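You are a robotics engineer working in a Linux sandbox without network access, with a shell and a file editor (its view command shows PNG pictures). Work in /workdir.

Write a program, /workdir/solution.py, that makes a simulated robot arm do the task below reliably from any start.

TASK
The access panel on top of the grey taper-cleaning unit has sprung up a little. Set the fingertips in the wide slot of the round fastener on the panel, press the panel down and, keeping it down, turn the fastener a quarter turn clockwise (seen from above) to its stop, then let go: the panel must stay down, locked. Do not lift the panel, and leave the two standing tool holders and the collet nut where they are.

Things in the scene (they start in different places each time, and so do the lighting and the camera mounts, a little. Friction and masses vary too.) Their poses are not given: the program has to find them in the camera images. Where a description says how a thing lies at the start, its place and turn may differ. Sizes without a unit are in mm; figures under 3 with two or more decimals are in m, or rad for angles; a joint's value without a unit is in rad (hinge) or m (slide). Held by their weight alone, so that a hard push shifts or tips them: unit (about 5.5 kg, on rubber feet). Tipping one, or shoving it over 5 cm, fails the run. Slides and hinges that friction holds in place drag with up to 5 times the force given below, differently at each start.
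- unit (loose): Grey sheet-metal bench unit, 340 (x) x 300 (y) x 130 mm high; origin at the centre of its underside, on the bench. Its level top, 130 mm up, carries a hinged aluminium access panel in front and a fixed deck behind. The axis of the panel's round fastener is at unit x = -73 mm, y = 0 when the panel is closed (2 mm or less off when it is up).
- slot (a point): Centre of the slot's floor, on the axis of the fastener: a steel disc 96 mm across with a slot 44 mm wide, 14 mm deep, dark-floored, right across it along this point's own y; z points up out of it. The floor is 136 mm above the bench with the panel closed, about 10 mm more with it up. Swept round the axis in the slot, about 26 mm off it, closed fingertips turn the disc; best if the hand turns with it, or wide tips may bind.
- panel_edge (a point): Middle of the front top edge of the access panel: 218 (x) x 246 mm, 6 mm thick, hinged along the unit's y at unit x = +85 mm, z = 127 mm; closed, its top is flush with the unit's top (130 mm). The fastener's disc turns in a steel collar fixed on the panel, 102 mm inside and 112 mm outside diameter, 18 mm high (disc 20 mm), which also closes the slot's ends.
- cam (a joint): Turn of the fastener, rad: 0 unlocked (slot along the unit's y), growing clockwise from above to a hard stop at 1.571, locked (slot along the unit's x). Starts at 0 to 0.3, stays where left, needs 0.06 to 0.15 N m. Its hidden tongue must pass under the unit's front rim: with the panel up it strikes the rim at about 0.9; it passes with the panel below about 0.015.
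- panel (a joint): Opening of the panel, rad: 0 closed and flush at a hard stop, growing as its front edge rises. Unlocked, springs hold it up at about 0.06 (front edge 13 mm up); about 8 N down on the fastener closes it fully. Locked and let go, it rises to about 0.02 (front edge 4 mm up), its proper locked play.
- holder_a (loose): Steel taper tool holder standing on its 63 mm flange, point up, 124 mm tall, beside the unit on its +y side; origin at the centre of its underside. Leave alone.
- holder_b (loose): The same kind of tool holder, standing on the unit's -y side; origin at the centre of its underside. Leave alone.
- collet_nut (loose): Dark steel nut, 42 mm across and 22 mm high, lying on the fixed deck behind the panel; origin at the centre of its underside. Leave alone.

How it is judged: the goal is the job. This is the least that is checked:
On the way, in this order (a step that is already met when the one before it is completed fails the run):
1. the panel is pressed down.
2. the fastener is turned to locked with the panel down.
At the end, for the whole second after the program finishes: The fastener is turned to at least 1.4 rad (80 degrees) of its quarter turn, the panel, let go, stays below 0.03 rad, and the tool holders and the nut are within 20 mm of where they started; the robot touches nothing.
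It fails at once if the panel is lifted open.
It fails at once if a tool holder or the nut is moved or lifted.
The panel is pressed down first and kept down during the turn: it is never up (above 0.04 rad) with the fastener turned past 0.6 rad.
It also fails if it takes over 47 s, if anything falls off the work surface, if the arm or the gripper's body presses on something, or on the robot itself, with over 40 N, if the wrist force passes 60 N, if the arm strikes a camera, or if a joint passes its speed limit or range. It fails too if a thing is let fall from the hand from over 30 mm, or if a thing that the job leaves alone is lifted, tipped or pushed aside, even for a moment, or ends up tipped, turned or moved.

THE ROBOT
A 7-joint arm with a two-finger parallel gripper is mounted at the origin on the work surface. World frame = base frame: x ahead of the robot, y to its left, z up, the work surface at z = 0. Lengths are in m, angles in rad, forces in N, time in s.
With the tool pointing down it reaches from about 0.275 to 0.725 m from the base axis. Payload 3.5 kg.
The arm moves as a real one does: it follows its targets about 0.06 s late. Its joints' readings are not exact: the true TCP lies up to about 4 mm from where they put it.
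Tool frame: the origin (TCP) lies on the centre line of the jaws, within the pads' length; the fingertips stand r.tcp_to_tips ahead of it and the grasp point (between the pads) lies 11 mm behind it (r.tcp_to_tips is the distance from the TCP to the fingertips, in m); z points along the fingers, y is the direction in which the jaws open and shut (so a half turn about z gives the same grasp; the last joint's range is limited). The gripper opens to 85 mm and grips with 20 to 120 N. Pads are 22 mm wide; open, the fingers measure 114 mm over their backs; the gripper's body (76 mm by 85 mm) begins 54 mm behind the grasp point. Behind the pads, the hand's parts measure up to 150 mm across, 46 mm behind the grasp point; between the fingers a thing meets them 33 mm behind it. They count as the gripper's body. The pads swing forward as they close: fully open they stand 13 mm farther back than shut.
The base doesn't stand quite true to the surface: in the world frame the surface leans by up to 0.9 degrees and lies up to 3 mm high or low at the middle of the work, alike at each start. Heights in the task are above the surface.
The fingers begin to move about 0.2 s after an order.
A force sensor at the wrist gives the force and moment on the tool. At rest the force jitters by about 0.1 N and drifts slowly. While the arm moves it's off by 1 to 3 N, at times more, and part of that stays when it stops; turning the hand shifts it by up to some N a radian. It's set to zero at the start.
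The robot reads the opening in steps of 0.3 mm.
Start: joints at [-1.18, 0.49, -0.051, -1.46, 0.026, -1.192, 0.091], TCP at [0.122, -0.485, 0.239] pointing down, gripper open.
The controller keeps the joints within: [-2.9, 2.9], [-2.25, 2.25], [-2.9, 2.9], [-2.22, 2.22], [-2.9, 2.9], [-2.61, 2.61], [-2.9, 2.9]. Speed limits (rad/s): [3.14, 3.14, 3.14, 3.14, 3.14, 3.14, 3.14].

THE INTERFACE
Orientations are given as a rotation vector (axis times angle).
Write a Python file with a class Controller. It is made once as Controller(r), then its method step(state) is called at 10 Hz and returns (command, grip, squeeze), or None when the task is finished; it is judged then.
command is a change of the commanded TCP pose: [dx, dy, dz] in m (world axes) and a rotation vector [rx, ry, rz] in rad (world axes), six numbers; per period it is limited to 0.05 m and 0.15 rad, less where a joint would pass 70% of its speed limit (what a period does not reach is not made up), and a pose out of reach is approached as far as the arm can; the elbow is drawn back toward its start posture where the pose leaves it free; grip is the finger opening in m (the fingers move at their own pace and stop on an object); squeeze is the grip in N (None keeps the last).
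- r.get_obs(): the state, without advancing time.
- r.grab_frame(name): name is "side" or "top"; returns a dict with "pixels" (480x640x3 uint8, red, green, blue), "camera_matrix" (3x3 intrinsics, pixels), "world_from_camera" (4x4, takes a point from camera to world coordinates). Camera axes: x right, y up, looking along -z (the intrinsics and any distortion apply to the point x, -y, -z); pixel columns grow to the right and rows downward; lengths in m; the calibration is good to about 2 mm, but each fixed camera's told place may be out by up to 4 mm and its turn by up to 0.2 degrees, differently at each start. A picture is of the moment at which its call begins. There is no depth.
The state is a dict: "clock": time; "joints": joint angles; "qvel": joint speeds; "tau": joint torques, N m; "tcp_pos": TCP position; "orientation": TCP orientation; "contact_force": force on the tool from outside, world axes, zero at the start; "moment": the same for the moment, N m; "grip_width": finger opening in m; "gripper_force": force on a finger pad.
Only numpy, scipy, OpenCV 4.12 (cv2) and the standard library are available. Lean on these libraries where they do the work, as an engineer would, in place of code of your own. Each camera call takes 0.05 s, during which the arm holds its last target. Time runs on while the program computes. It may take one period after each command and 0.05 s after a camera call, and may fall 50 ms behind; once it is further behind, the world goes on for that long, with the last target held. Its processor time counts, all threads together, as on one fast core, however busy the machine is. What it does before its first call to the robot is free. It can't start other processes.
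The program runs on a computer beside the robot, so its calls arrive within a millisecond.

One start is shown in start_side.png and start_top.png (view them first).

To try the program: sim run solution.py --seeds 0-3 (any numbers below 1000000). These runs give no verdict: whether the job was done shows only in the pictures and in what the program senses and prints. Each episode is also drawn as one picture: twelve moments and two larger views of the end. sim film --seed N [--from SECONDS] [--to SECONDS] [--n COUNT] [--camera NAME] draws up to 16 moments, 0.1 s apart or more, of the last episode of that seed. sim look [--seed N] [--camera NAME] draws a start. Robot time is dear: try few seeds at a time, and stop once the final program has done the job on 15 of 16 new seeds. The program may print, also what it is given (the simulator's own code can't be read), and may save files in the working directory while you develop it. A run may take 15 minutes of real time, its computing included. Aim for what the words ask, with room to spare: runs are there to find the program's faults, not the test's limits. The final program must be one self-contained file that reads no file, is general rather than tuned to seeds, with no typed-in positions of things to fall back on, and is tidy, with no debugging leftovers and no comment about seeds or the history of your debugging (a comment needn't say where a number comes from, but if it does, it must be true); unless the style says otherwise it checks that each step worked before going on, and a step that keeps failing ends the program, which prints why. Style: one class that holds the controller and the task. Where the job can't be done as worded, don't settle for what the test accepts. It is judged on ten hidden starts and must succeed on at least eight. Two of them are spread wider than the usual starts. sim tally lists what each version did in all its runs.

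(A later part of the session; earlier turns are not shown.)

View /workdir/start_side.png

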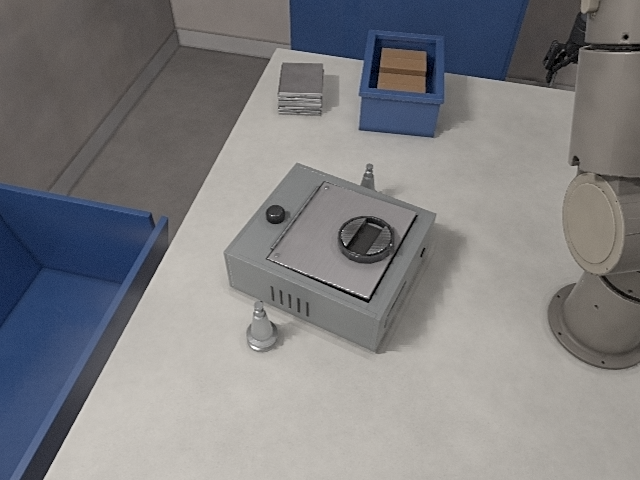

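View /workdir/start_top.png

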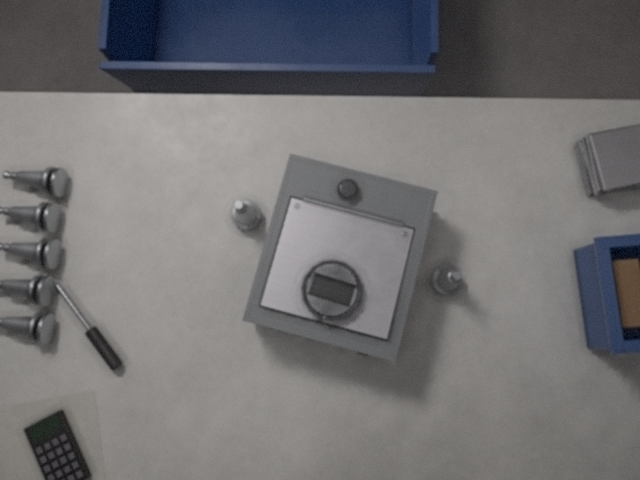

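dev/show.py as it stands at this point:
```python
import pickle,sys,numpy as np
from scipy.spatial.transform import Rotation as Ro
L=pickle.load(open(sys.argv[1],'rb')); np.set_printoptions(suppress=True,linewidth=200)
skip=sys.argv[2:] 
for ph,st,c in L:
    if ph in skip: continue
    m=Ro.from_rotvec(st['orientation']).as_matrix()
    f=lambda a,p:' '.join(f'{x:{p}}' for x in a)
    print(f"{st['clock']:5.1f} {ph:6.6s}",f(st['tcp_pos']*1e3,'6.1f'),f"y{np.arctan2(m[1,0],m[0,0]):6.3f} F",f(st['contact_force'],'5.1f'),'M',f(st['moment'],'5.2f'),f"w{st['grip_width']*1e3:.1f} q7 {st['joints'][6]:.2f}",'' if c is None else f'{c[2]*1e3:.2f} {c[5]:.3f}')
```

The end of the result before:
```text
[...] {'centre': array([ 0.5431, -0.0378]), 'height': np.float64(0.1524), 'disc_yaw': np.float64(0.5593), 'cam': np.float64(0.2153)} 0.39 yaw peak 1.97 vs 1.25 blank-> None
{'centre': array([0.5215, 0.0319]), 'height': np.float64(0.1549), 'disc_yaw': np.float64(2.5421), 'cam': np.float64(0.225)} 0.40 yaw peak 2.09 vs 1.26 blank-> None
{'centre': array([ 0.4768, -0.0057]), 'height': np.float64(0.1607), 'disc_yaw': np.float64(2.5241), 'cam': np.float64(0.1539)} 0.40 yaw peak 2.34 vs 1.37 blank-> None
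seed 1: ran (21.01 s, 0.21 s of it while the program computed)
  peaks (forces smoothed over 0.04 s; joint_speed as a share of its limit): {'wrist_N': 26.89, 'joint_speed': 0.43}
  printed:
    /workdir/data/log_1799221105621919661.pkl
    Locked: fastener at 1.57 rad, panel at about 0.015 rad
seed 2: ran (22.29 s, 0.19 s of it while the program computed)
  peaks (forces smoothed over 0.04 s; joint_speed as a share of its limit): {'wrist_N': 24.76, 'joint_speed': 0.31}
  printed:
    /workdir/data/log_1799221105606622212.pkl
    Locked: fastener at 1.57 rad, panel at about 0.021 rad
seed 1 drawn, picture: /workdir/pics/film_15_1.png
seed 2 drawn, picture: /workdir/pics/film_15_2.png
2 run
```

```bash
cd /workdir; python3 dev/show.py data/log_1799221105621919661.pkl | sed -n '30,185p'
```

View /workdir/pics/film_15_1.png

```text
  3.3 move    533.7   59.3  262.5 y-0.052 F   0.9   2.2  -0.7 M  0.03 -0.00  0.02 w46.0 q7 0.39 0.07 0.004
  3.4 move    537.1   64.2  262.2 y-0.042 F   0.6   2.0  -0.3 M  0.08 -0.01  0.02 w46.0 q7 0.39 0.00 0.000
  3.5 move    538.1   63.2  262.4 y-0.041 F   0.6   1.2  -0.3 M  0.01  0.00  0.02 w46.0 q7 0.38 0.00 0.000
  3.6 move    537.8   62.6  262.5 y-0.043 F   0.5   1.6  -0.3 M  0.00  0.01  0.03 w46.0 q7 0.38 0.00 0.000
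  3.7 move    537.6   63.1  262.7 y-0.042 F   0.1   1.6  -0.3 M  0.03  0.02  0.03 w46.0 q7 0.37 -2.15 0.000
  3.8 move    538.4   63.0  261.8 y-0.043 F   1.2   1.5   0.2 M -0.01 -0.03  0.03 w46.0 q7 0.37 -6.25 0.000
  3.9 move    539.2   63.6  258.7 y-0.043 F   0.5   1.4   0.9 M  0.02 -0.04  0.02 w46.0 q7 0.36 -9.73 0.000
  4.0 move    539.4   64.1  250.9 y-0.043 F  -0.5   1.6   0.5 M  0.01 -0.00  0.02 w46.0 q7 0.36 -12.26 0.000
  4.1 move    538.5   64.7  239.0 y-0.042 F   0.5   1.4  -0.1 M  0.01  0.01  0.03 w46.0 q7 0.36 -13.59 0.000
  4.2 move    538.3   65.3  225.7 y-0.042 F  -0.1   0.9   0.1 M  0.01  0.00  0.03 w46.0 q7 0.36 -13.59 0.000
  4.3 move    538.3   66.0  211.8 y-0.042 F   0.8   1.5   0.4 M  0.01  0.00  0.03 w46.0 q7 0.36 -12.26 0.000
  4.4 move    538.1   66.6  198.4 y-0.041 F   0.2   1.3   1.2 M  0.01  0.01  0.02 w46.0 q7 0.36 -9.73 0.000
  4.5 move    538.0   67.1  186.8 y-0.041 F   0.3   2.2   0.2 M  0.01  0.00  0.02 w46.0 q7 0.35 -6.25 0.000
  4.6 move    538.0   67.5  178.7 y-0.041 F   0.4   1.1   0.0 M  0.01  0.01  0.02 w46.0 q7 0.35 -2.15 0.000
  4.7 move    538.1   67.7  174.4 y-0.041 F   0.6   1.1  -0.8 M  0.01  0.01  0.02 w46.0 q7 0.35 0.00 0.000
  4.8 move    537.7   67.5  173.5 y-0.041 F   0.3   1.5   0.2 M  0.01 -0.00  0.03 w46.0 q7 0.35 0.00 0.000
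  4.9 touch   537.7   67.5  173.9 y-0.041 F   0.5   1.4   0.1 M -0.00  0.00  0.02 w46.0 q7 0.34 -1.60 0.000
  5.0 touch   538.4   67.5  174.1 y-0.041 F   0.3   1.1   0.7 M  0.01 -0.00  0.02 w46.0 q7 0.34 -1.60 0.000
  5.1 touch   538.3   67.6  172.0 y-0.041 F   0.2   1.6   0.2 M  0.01 -0.00  0.03 w46.0 q7 0.34 -1.60 0.000
  5.2 touch   538.2   67.6  170.1 y-0.041 F   0.4   1.4   0.6 M  0.00 -0.00  0.03 w46.0 q7 0.34 -1.60 0.000
  5.3 touch   538.4   67.6  168.6 y-0.041 F   0.2   1.3   0.1 M  0.01 -0.00  0.03 w46.0 q7 0.33 -1.60 0.000
  5.4 touch   538.5   67.6  167.0 y-0.041 F   0.1   1.4  -0.2 M  0.00 -0.00  0.03 w46.0 q7 0.33 -1.60 0.000
  5.5 touch   538.5   67.6  165.5 y-0.041 F   0.5   1.4   0.1 M  0.00 -0.00  0.02 w46.0 q7 0.33 -1.60 0.000
  5.6 touch   538.5   67.6  163.9 y-0.041 F   0.5   1.7   0.0 M  0.01  0.00  0.02 w46.0 q7 0.33 -1.60 0.000
  5.7 touch   538.5   67.7  162.3 y-0.041 F   0.2   1.3  -0.1 M  0.01 -0.01  0.03 w46.0 q7 0.32 -1.60 0.000
  5.8 touch   538.5   67.6  160.7 y-0.041 F   0.3   1.4  -0.0 M  0.01  0.01  0.02 w46.0 q7 0.32 -1.60 0.000
  5.9 touch   538.5   67.7  159.1 y-0.041 F   0.2   1.5  -0.2 M  0.01  0.00  0.02 w46.0 q7 0.32 -1.60 0.000
  6.0 touch   538.6   67.7  157.5 y-0.041 F  -0.3   1.2   0.1 M  0.00 -0.00  0.03 w46.0 q7 0.32 -1.60 0.000
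  6.1 touch   538.6   67.7  155.9 y-0.041 F   0.5   1.6   0.2 M  0.00  0.00  0.03 w46.0 q7 0.32 -1.60 0.000
  6.2 touch   538.7   67.7  154.4 y-0.041 F   0.3   1.8   0.0 M  0.01  0.00  0.02 w46.0 q7 0.31 -1.60 0.000
  6.3 touch   538.7   67.7  152.8 y-0.041 F   0.4   1.5  -0.0 M  0.01  0.00  0.02 w46.0 q7 0.31 -1.60 0.000
  6.4 touch   538.8   67.7  151.3 y-0.041 F  -0.1   1.7   0.4 M  0.01  0.05  0.02 w46.0 q7 0.31 -1.60 0.000
  6.5 press   538.7   67.7  149.8 y-0.041 F  -1.1   1.3   1.6 M  0.02  0.33  0.02 w46.0 q7 0.31 -0.57 0.000
  6.6 press   538.6   67.7  148.4 y-0.041 F  -1.1   1.7   2.5 M  0.08  0.37  0.04 w46.0 q7 0.31 -0.55 0.000
  6.7 press   538.6   67.7  147.9 y-0.041 F  -0.6   1.7   3.5 M  0.13  0.23  0.03 w46.0 q7 0.30 -0.51 0.000
  6.8 press   538.5   67.7  147.3 y-0.041 F   0.4   2.1   3.3 M  0.19  0.03  0.02 w46.0 q7 0.30 -0.52 0.000
  6.9 press   538.4   67.7  146.8 y-0.041 F  -0.3   2.0   3.9 M  0.23  0.19  0.03 w46.0 q7 0.30 -0.50 0.000
  7.0 press   538.4   67.7  146.3 y-0.041 F  -0.5   2.3   4.3 M  0.26  0.26  0.05 w46.0 q7 0.30 -0.48 0.000
  7.1 press   538.4   67.7  145.8 y-0.041 F  -0.9   2.2   4.7 M  0.28  0.34  0.06 w46.0 q7 0.30 -0.47 0.000
  7.2 press   538.4   67.7  145.3 y-0.041 F  -1.7   2.4   5.1 M  0.33  0.42  0.08 w46.0 q7 0.30 -0.45 0.000
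  7.3 press   538.4   67.7  144.8 y-0.041 F  -1.8   2.0   5.5 M  0.34  0.49  0.08 w46.0 q7 0.29 -0.44 0.000
  7.4 press   538.3   67.7  144.4 y-0.041 F  -2.1   2.0   5.9 M  0.36  0.53  0.08 w46.0 q7 0.29 -0.42 0.000
  7.5 press   538.3   67.7  144.0 y-0.041 F  -2.3   2.2   6.3 M  0.36  0.57  0.10 w46.0 q7 0.29 -0.41 0.000
  7.6 press   538.2   67.7  143.6 y-0.041 F  -2.6   2.3   6.5 M  0.38  0.62  0.10 w46.0 q7 0.29 -0.40 0.000
  7.7 press   538.2   67.7  143.2 y-0.041 F  -2.7   2.2   6.9 M  0.40  0.66  0.11 w46.0 q7 0.29 -0.39 0.000
  7.8 press   538.2   67.7  142.8 y-0.041 F  -2.9   2.2   7.6 M  0.41  0.68  0.11 w46.0 q7 0.29 -0.37 0.000
  7.9 press   538.2   67.7  142.5 y-0.041 F  -2.9   2.4   7.6 M  0.42  0.72  0.11 w46.0 q7 0.29 -0.37 0.000
  8.0 press   538.2   67.7  142.1 y-0.040 F  -3.0   2.4   8.3 M  0.43  0.75  0.12 w46.0 q7 0.29 -0.34 0.000
  8.1 press   538.2   67.7  141.8 y-0.040 F  -3.3   2.4   8.5 M  0.44  0.78  0.12 w46.0 q7 0.29 -0.34 0.000
  8.2 press   538.2   67.7  141.7 y-0.040 F  -4.3   2.7  11.7 M  0.56  1.00  0.15 w46.0 q7 0.28 -0.22 0.000
  8.3 press   538.2   67.7  141.6 y-0.040 F  -5.1   2.7  14.2 M  0.64  1.13  0.17 w46.0 q7 0.28 -0.14 0.000
  8.4 press   538.3   67.7  141.6 y-0.040 F  -5.0   2.5  15.2 M  0.68  1.15  0.17 w46.0 q7 0.28 -0.10 0.000
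  8.5 press   538.3   67.7  141.6 y-0.040 F  -5.0   2.7  15.7 M  0.69  1.16  0.17 w46.0 q7 0.28 -0.08 0.000
  8.6 press   538.3   67.7  141.6 y-0.040 F  -5.1   2.6  16.3 M  0.70  1.17  0.16 w46.0 q7 0.28 -0.06 0.000
  8.7 turn    538.3   67.7  141.6 y-0.040 F  -5.2   2.6  16.7 M  0.70  1.16  0.16 w46.0 q7 0.28 -0.05 -0.050
  8.8 turn    538.3   67.7  141.6 y-0.062 F  -4.8   1.9  16.1 M  0.54  1.15  0.18 w46.0 q7 0.30 -0.07 -0.050
  8.9 turn    538.6   67.8  141.5 y-0.111 F  -5.7   2.1  16.3 M  0.74  1.17  0.17 w46.0 q7 0.34 -0.06 -0.050
  9.0 turn    538.9   67.7  141.5 y-0.161 F  -5.7   1.9  17.4 M  0.64  1.19  0.19 w46.0 q7 0.38 -0.02 -0.050
  9.1 turn    539.0   67.7  141.5 y-0.211 F  -5.1   1.7  17.1 M  0.60  1.04  0.17 w46.0 q7 0.43 -0.03 -0.050
  9.2 turn    539.1   67.7  141.5 y-0.261 F  -4.0   1.7  17.5 M  0.54  0.90  0.17 w46.0 q7 0.47 -0.02 -0.050
  9.3 turn    539.2   67.7  141.5 y-0.311 F  -3.4   2.2  16.5 M  0.48  0.75  0.18 w46.0 q7 0.51 -0.06 -0.050
  9.4 turn    539.5   67.7  141.5 y-0.361 F  -3.3   1.2  15.6 M  0.41  0.59  0.18 w46.0 q7 0.56 -0.09 -0.050
  9.5 turn    539.7   67.6  141.5 y-0.410 F  -2.5   1.4  15.6 M  0.34  0.46  0.18 w46.0 q7 0.60 -0.09 -0.050
  9.6 turn    539.9   67.6  141.4 y-0.460 F  -1.9   1.3  16.7 M  0.27  0.34  0.18 w46.0 q7 0.65 -0.05 -0.050
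  9.7 turn    540.1   67.5  141.4 y-0.510 F  -0.4   0.7  16.5 M  0.17  0.20  0.19 w46.0 q7 0.69 -0.06 -0.050
  9.8 turn    540.3   67.4  141.5 y-0.560 F  -0.5  -0.3  16.6 M  0.07  0.06  0.18 w46.0 q7 0.74 -0.05 -0.050
  9.9 turn    540.5   67.3  141.5 y-0.610 F   0.4  -0.3  15.6 M -0.02 -0.06  0.19 w46.0 q7 0.78 -0.09 -0.050
 10.0 turn    540.7   67.2  141.4 y-0.660 F   1.0  -0.3  15.0 M -0.13 -0.17  0.18 w46.0 q7 0.83 -0.11 -0.050
 10.1 turn    540.9   67.1  141.4 y-0.710 F   2.2  -0.7  15.8 M -0.24 -0.26  0.19 w46.0 q7 0.87 -0.08 -0.050
 10.2 turn    541.1   67.0  141.4 y-0.760 F   2.3  -0.5  16.7 M -0.34 -0.34  0.20 w46.0 q7 0.92 -0.05 -0.050
 10.3 turn    541.3   66.8  141.4 y-0.810 F   3.7  -2.0  16.1 M -0.45 -0.43  0.19 w46.0 q7 0.97 -0.07 -0.050
 10.4 turn    541.4   66.7  141.4 y-0.860 F   3.4  -1.9  15.8 M -0.57 -0.51  0.19 w46.0 q7 1.01 -0.08 -0.050
 10.5 turn    541.6   66.5  141.4 y-0.910 F   4.3  -2.5  15.8 M -0.66 -0.58  0.19 w46.0 q7 1.06 -0.08 -0.050
 10.6 turn    541.7   66.4  141.4 y-0.960 F   4.7  -2.6  15.9 M -0.76 -0.63  0.19 w46.0 q7 1.10 -0.08 -0.050
 10.7 turn    541.9   66.2  141.4 y-1.010 F   4.3  -3.5  16.5 M -0.84 -0.63  0.19 w46.0 q7 1.15 -0.06 -0.050
 10.8 turn    542.0   66.0  141.4 y-1.060 F   4.4  -2.6  16.8 M -0.91 -0.66  0.19 w46.0 q7 1.20 -0.04 -0.050
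 10.9 turn    542.1   65.8  141.4 y-1.110 F   5.0  -3.6  16.5 M -1.04 -0.71  0.20 w46.0 q7 1.24 -0.05 -0.050
 11.0 turn    542.3   65.5  141.4 y-1.160 F   5.7  -5.0  16.9 M -1.18 -0.78  0.20 w46.0 q7 1.29 -0.04 -0.050
 11.1 turn    542.4   65.2  141.4 y-1.211 F   5.0  -5.4  17.3 M -1.23 -0.77  0.19 w46.0 q7 1.34 -0.03 -0.050
 11.2 turn    542.5   65.0  141.4 y-1.261 F   5.0  -4.9  17.9 M -1.26 -0.74  0.19 w46.0 q7 1.38 -0.01 -0.050
 11.3 turn    542.6   64.8  141.4 y-1.311 F   5.2  -5.1  17.6 M -1.27 -0.74  0.19 w46.0 q7 1.43 -0.02 -0.050
 11.4 turn    542.7   64.6  141.4 y-1.361 F   5.6  -5.9  17.1 M -1.33 -0.72  0.19 w46.0 q7 1.48 -0.03 -0.050
 11.5 turn    542.8   64.3  141.5 y-1.411 F   5.2  -6.2  17.6 M -1.35 -0.68  0.19 w46.0 q7 1.53 -0.02 -0.050
 11.6 turn    542.8   64.1  141.4 y-1.461 F   4.1  -6.0  18.3 M -1.37 -0.63  0.18 w46.0 q7 1.57 0.01 -0.050
 11.7 turn    542.9   63.9  141.5 y-1.511 F   4.2  -6.5  17.9 M -1.43 -0.59  0.19 w46.0 q7 1.62 -0.01 -0.050
 11.8 turn    542.6   63.1  141.4 y-1.561 F   3.9  -7.8  18.5 M -1.81 -0.44  0.27 w46.0 q7 1.67 0.02 -0.050
 11.9 turn    542.4   62.6  141.4 y-1.611 F   2.4  -8.2  19.8 M -1.93 -0.19  0.29 w46.0 q7 1.71 0.06 -0.045
 12.0 turn    542.1   62.0  141.4 y-1.659 F   2.1 -10.4  19.3 M -2.12  0.00  0.31 w46.0 q7 1.76 0.04 -0.038
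 12.1 turn    541.9   61.6  141.4 y-1.701 F   1.7 -10.5  19.7 M -1.92  0.20  0.26 w46.0 q7 1.80 0.06 -0.031
 12.2 turn    541.7   61.3  141.4 y-1.736 F   0.3 -10.0  20.1 M -2.14  0.31  0.28 w46.0 q7 1.83 0.07 -0.025
 12.3 turn    541.6   61.1  141.4 y-1.764 F  -0.2 -12.0  20.3 M -2.46  0.43  0.34 w46.0 q7 1.86 0.08 -0.021
 12.4 turn    541.5   60.8  141.3 y-1.789 F  -1.3 -12.0  21.4 M -2.37  0.77  0.35 w46.0 q7 1.89 0.12 -0.018
 12.5 turn    541.6   60.6  141.3 y-1.806 F  -3.7 -11.4  25.2 M -2.33  1.21  0.62 w46.0 q7 1.91 0.25 -0.018
 12.6 turn    541.7   60.9  141.3 y-1.823 F  -0.3  -8.3  22.3 M -1.88  0.65  0.64 w46.0 q7 1.93 0.15 -0.018
 12.7 turn    541.7   61.2  141.4 y-1.840 F   0.5  -9.0  19.9 M -1.84  0.20  0.77 w46.0 q7 1.94 0.06 -0.018
 12.8 turn    541.8   61.6  141.4 y-1.857 F   0.9  -8.3  19.0 M -1.39 -0.00  0.80 w46.0 q7 1.96 0.03 -0.018
 12.9 turn    542.0   61.9  141.5 y-1.874 F   1.8  -6.9  18.6 M -1.28 -0.03  0.89 w46.0 q7 1.98 0.02 -0.018
 13.0 turn    542.1   62.3  141.5 y-1.892 F   2.5  -5.3  19.5 M -0.74 -0.17  0.79 w46.0 q7 2.00 0.05 -0.018
 13.1 turn    542.3   62.7  141.5 y-1.909 F   2.2  -3.0  18.3 M -0.78 -0.15  0.91 w46.0 q7 2.02 0.01 -0.018
 13.2 turn    542.4   63.0  141.5 y-1.926 F   1.9  -3.5  18.2 M -0.56 -0.22  1.01 w46.0 q7 2.04 0.01 -0.018
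 13.3 ease_t  542.5   63.1  141.5 y-1.940 F   2.5  -2.8  18.3 M -0.61 -0.23  1.50 w46.0 q7 2.05 0.01 0.007
 13.4 ease_t  542.5   63.1  141.5 y-1.944 F   2.2  -2.5  19.0 M -0.48 -0.18  1.66 w46.0 q7 2.06 0.03 0.007
 13.5 ease_t  542.5   63.1  141.5 y-1.942 F   2.5  -2.9  18.6 M -0.53 -0.27  1.38 w46.0 q7 2.06 0.02 0.007
 13.6 ease_t  542.5   63.1  141.5 y-1.937 F   2.7  -2.8  17.9 M -0.44 -0.32  1.11 w46.0 q7 2.06 -0.01 0.007
 13.7 ease_t  542.5   63.2  141.5 y-1.933 F   2.8  -2.3  17.8 M -0.33 -0.32  0.83 w46.0 q7 2.06 -0.01 0.007
 13.8 ease_t  542.5   63.2  141.5 y-1.928 F   2.5  -1.9  17.9 M -0.25 -0.27  0.54 w46.0 q7 2.06 -0.01 0.007
 13.9 let_go  542.5   63.3  141.5 y-1.924 F   2.6  -1.6  17.9 M -0.14 -0.30  0.30 w46.0 q7 2.06 1.20 0.000
 14.0 let_go  542.5   63.3  141.6 y-1.920 F   3.8  -1.8  13.0 M -0.24 -0.59  0.16 w46.0 q7 2.06 1.20 0.000
 14.1 let_go  542.5   63.4  141.9 y-1.920 F   4.2  -2.5   5.8 M -0.43 -0.82  0.16 w46.0 q7 2.06 1.20 0.000
 14.2 let_go  538.8   64.8  143.0 y-1.921 F -10.0   1.5  18.7 M  0.46  2.16  0.02 w32.9 q7 2.07 1.20 0.000
 14.3 let_go  538.9   64.8  143.5 y-1.921 F  -7.1   1.7   8.3 M  0.39  1.61  0.01 w30.0 q7 2.07 1.20 0.000
 14.4 let_go  538.9   64.8  144.1 y-1.921 F  -6.0   1.6   6.5 M  0.43  1.28  0.00 w30.0 q7 2.07 1.20 0.000
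 14.5 let_go  539.0   64.8  145.2 y-1.921 F  -5.7   2.0   5.5 M  0.46  1.19 -0.00 w30.0 q7 2.08 1.20 0.000
 14.6 let_go  539.1   64.8  146.4 y-1.921 F  -5.2   1.9   4.6 M  0.43  1.10 -0.01 w30.0 q7 2.08 1.20 0.000
 14.7 move    540.1   64.2  147.7 y-1.921 F  -0.4  -0.4  -0.3 M -0.01  0.01 -0.01 w30.0 q7 2.08 0.00 0.000
 14.8 move    539.5   63.8  149.1 y-1.921 F  -0.2  -0.3   0.4 M  0.00  0.01 -0.01 w30.0 q7 2.08 2.28 0.000
 14.9 move    538.2   63.4  149.1 y-1.922 F  -0.5  -0.3  -0.7 M  0.00  0.02 -0.01 w30.0 q7 2.09 6.64 0.000
 15.0 move    537.2   63.0  152.7 y-1.922 F  -1.0  -0.4  -0.4 M -0.01  0.03  0.00 w30.0 q7 2.09 10.47 0.000
 15.1 move    537.7   62.9  161.9 y-1.922 F  -0.7  -0.8   0.1 M -0.00  0.01 -0.00 w30.0 q7 2.09 13.45 0.000
 15.2 move    538.6   63.1  174.8 y-1.922 F  -1.0  -0.6  -1.5 M  0.01  0.00 -0.00 w30.0 q7 2.10 15.34 0.000
 15.3 move    538.8   63.1  189.6 y-1.922 F  -1.4   0.4  -0.9 M -0.00  0.00 -0.01 w30.0 q7 2.10 15.99 0.000
 15.4 move    538.8   63.0  205.5 y-1.922 F   0.1  -0.5   0.6 M  0.01  0.00 -0.01 w30.0 q7 2.10 15.34 0.000
 15.5 move    538.9   63.0  221.6 y-1.922 F  -0.6  -0.4   0.2 M  0.00 -0.00 -0.01 w30.0 q7 2.11 13.45 0.000
 15.6 move    539.1   63.0  236.5 y-1.922 F  -1.3  -0.0  -0.1 M  0.00  0.00 -0.01 w30.0 q7 2.11 10.47 0.000
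 15.7 move    539.2   63.0  248.9 y-1.922 F  -0.8   0.1  -0.5 M -0.00  0.00 -0.00 w30.0 q7 2.12 6.64 0.000
 15.8 move    539.3   63.0  257.6 y-1.922 F  -0.5   0.2  -0.0 M  0.00  0.00 -0.00 w30.0 q7 2.12 2.28 0.000
 15.9 move    539.2   63.1  261.7 y-1.922 F  -0.7  -0.2   0.1 M  0.00 -0.00  0.00 w30.0 q7 2.12 0.00 0.000
 16.0 move    539.0   63.2  262.1 y-1.922 F  -1.0  -0.4  -0.2 M -0.00  0.03 -0.01 w30.0 q7 2.12 0.00 0.000
 16.1 move    539.4   63.3  262.0 y-1.922 F  -1.1  -0.4  -0.3 M  0.01  0.01 -0.01 w30.0 q7 2.12 0.00 0.000
 16.2 move    539.3   63.3  262.2 y-1.922 F  -0.7  -0.3  -0.1 M  0.00 -0.01 -0.01 w30.0 q7 2.13 -0.08 0.002
 16.3 move    538.4   62.8  261.9 y-1.921 F  -0.4   0.5   0.1 M  0.02 -0.00 -0.01 w30.0 q7 2.13 -0.23 0.006
 16.4 move    536.3   60.2  261.6 y-1.916 F   0.0   0.6  -0.1 M  0.03 -0.01 -0.01 w30.0 q7 2.12 -0.39 0.009
 16.5 move    531.3   53.9  261.2 y-1.906 F  -0.7   0.6  -0.5 M  0.06 -0.01 -0.01 w30.0 q7 2.10 -0.54 0.013
 16.6 move    523.6   42.9  261.1 y-1.897 F  -0.9   0.8  -0.2 M  0.02 -0.01 -0.01 w30.0 q7 2.07 -0.68 0.016
 16.7 move    513.6   29.7  260.8 y-1.883 F   0.8   0.2   0.2 M  0.04 -0.01 -0.00 w30.0 q7 2.03 -0.81 0.019
 16.8 move    501.4   13.7  260.2 y-1.865 F  -0.5   0.6  -0.2 M  0.05 -0.01 -0.00 w30.0 q7 1.98 -0.93 0.022
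 16.9 move    486.9   -5.2  259.6 y-1.844 F   0.8   0.4   0.2 M  0.03 -0.01 -0.01 w30.0 q7 1.92 -1.05 0.025
 17.0 move    470.5  -26.7  258.8 y-1.821 F  -1.1   0.6   1.4 M  0.04 -0.01 -0.00 w30.0 q7 1.84 -1.14 0.027
 17.1 move    452.3  -50.5  258.0 y-1.795 F  -0.2   0.6  -0.3 M  0.05 -0.01 -0.01 w30.0 q7 1.76 -1.23 0.029
 17.2 move    432.6  -76.3  256.9 y-1.766 F  -0.0   1.7  -1.8 M  0.04 -0.02 -0.00 w30.0 q7 1.67 -1.30 0.031
 17.3 move    411.5 -103.8  255.9 y-1.736 F   0.6  -0.4  -0.3 M  0.04 -0.01 -0.01 w30.0 q7 1.57 -1.35 0.032
 17.4 move    389.5 -132.5  254.7 y-1.705 F  -0.4  -1.4  -2.1 M  0.02 -0.01 -0.01 w30.0 q7 1.46 -1.38 0.033
 17.5 move    366.6 -162.3  253.4 y-1.673 F   0.6  -0.5  -0.2 M  0.02 -0.01 -0.01 w30.0 q7 1.33 -1.40 0.033
 17.6 move    343.3 -192.6  252.1 y-1.640 F  -0.7   1.2  -0.3 M  0.02 -0.01 -0.01 w30.0 q7 1.21 -1.40 0.033
 17.7 move    319.9 -223.0  250.8 y-1.606 F   0.4   1.7   0.4 M  0.01 -0.01 -0.01 w30.0 q7 1.07 -1.38 0.033
 17.8 move    296.2 -253.2  250.1 y-1.574 F   0.4  -0.6   0.1 M -0.02 -0.00 -0.00 w30.0 q7 0.94 -1.35 0.032
 17.9 move    272.3 -282.2  248.0 y-1.542 F   1.2   1.6   1.3 M  0.00  0.03 -0.01 w30.0 q7 0.80 -1.30 0.031
 18.0 move    250.7 -311.6  246.6 y-1.511 F   0.4  -0.0   0.2 M -0.01 -0.00 -0.00 w30.0 q7 0.68 -1.23 0.029
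 18.1 move    228.3 -339.8  245.6 y-1.484 F   1.0  -1.1   0.2 M -0.02  0.06  0.01 w30.0 q7 0.56 -1.14 0.027
 18.2 move    208.4 -365.6  244.2 y-1.455 F   0.8   0.4   1.3 M -0.02  0.03  0.00 w30.0 q7 0.45 -1.05 0.025
 18.3 move    189.9 -389.4  243.0 y-1.429 F  -0.1   0.3  -0.5 M -0.01  0.04  0.01 w30.0 q7 0.36 -0.93 0.022
 18.4 move    173.5 -410.9  241.8 y-1.406 F   1.1  -0.4  -0.2 M -0.02  0.05 -0.00 w30.0 q7 0.28 -0.81 0.019
 18.5 move    159.2 -429.8  240.7 y-1.386 F  -1.6   0.5   1.0 M -0.01  0.04 -0.00 w30.0 q7 0.21 -0.68 0.016
 18.6 move    146.4 -446.3  239.9 y-1.368 F  -1.1   0.7  -0.5 M -0.02  0.05  0.01 w30.0 q7 0.16 -0.54 0.013
 18.7 move    136.1 -459.7  239.2 y-1.353 F  -0.1  -0.9   0.6 M -0.02  0.05 -0.00 w30.0 q7 0.12 -0.39 0.009
 18.8 move    128.1 -470.0  238.6 y-1.342 F  -1.0   0.5   0.6 M -0.02  0.04  0.01 w30.0 q7 0.08 -0.23 0.006
```

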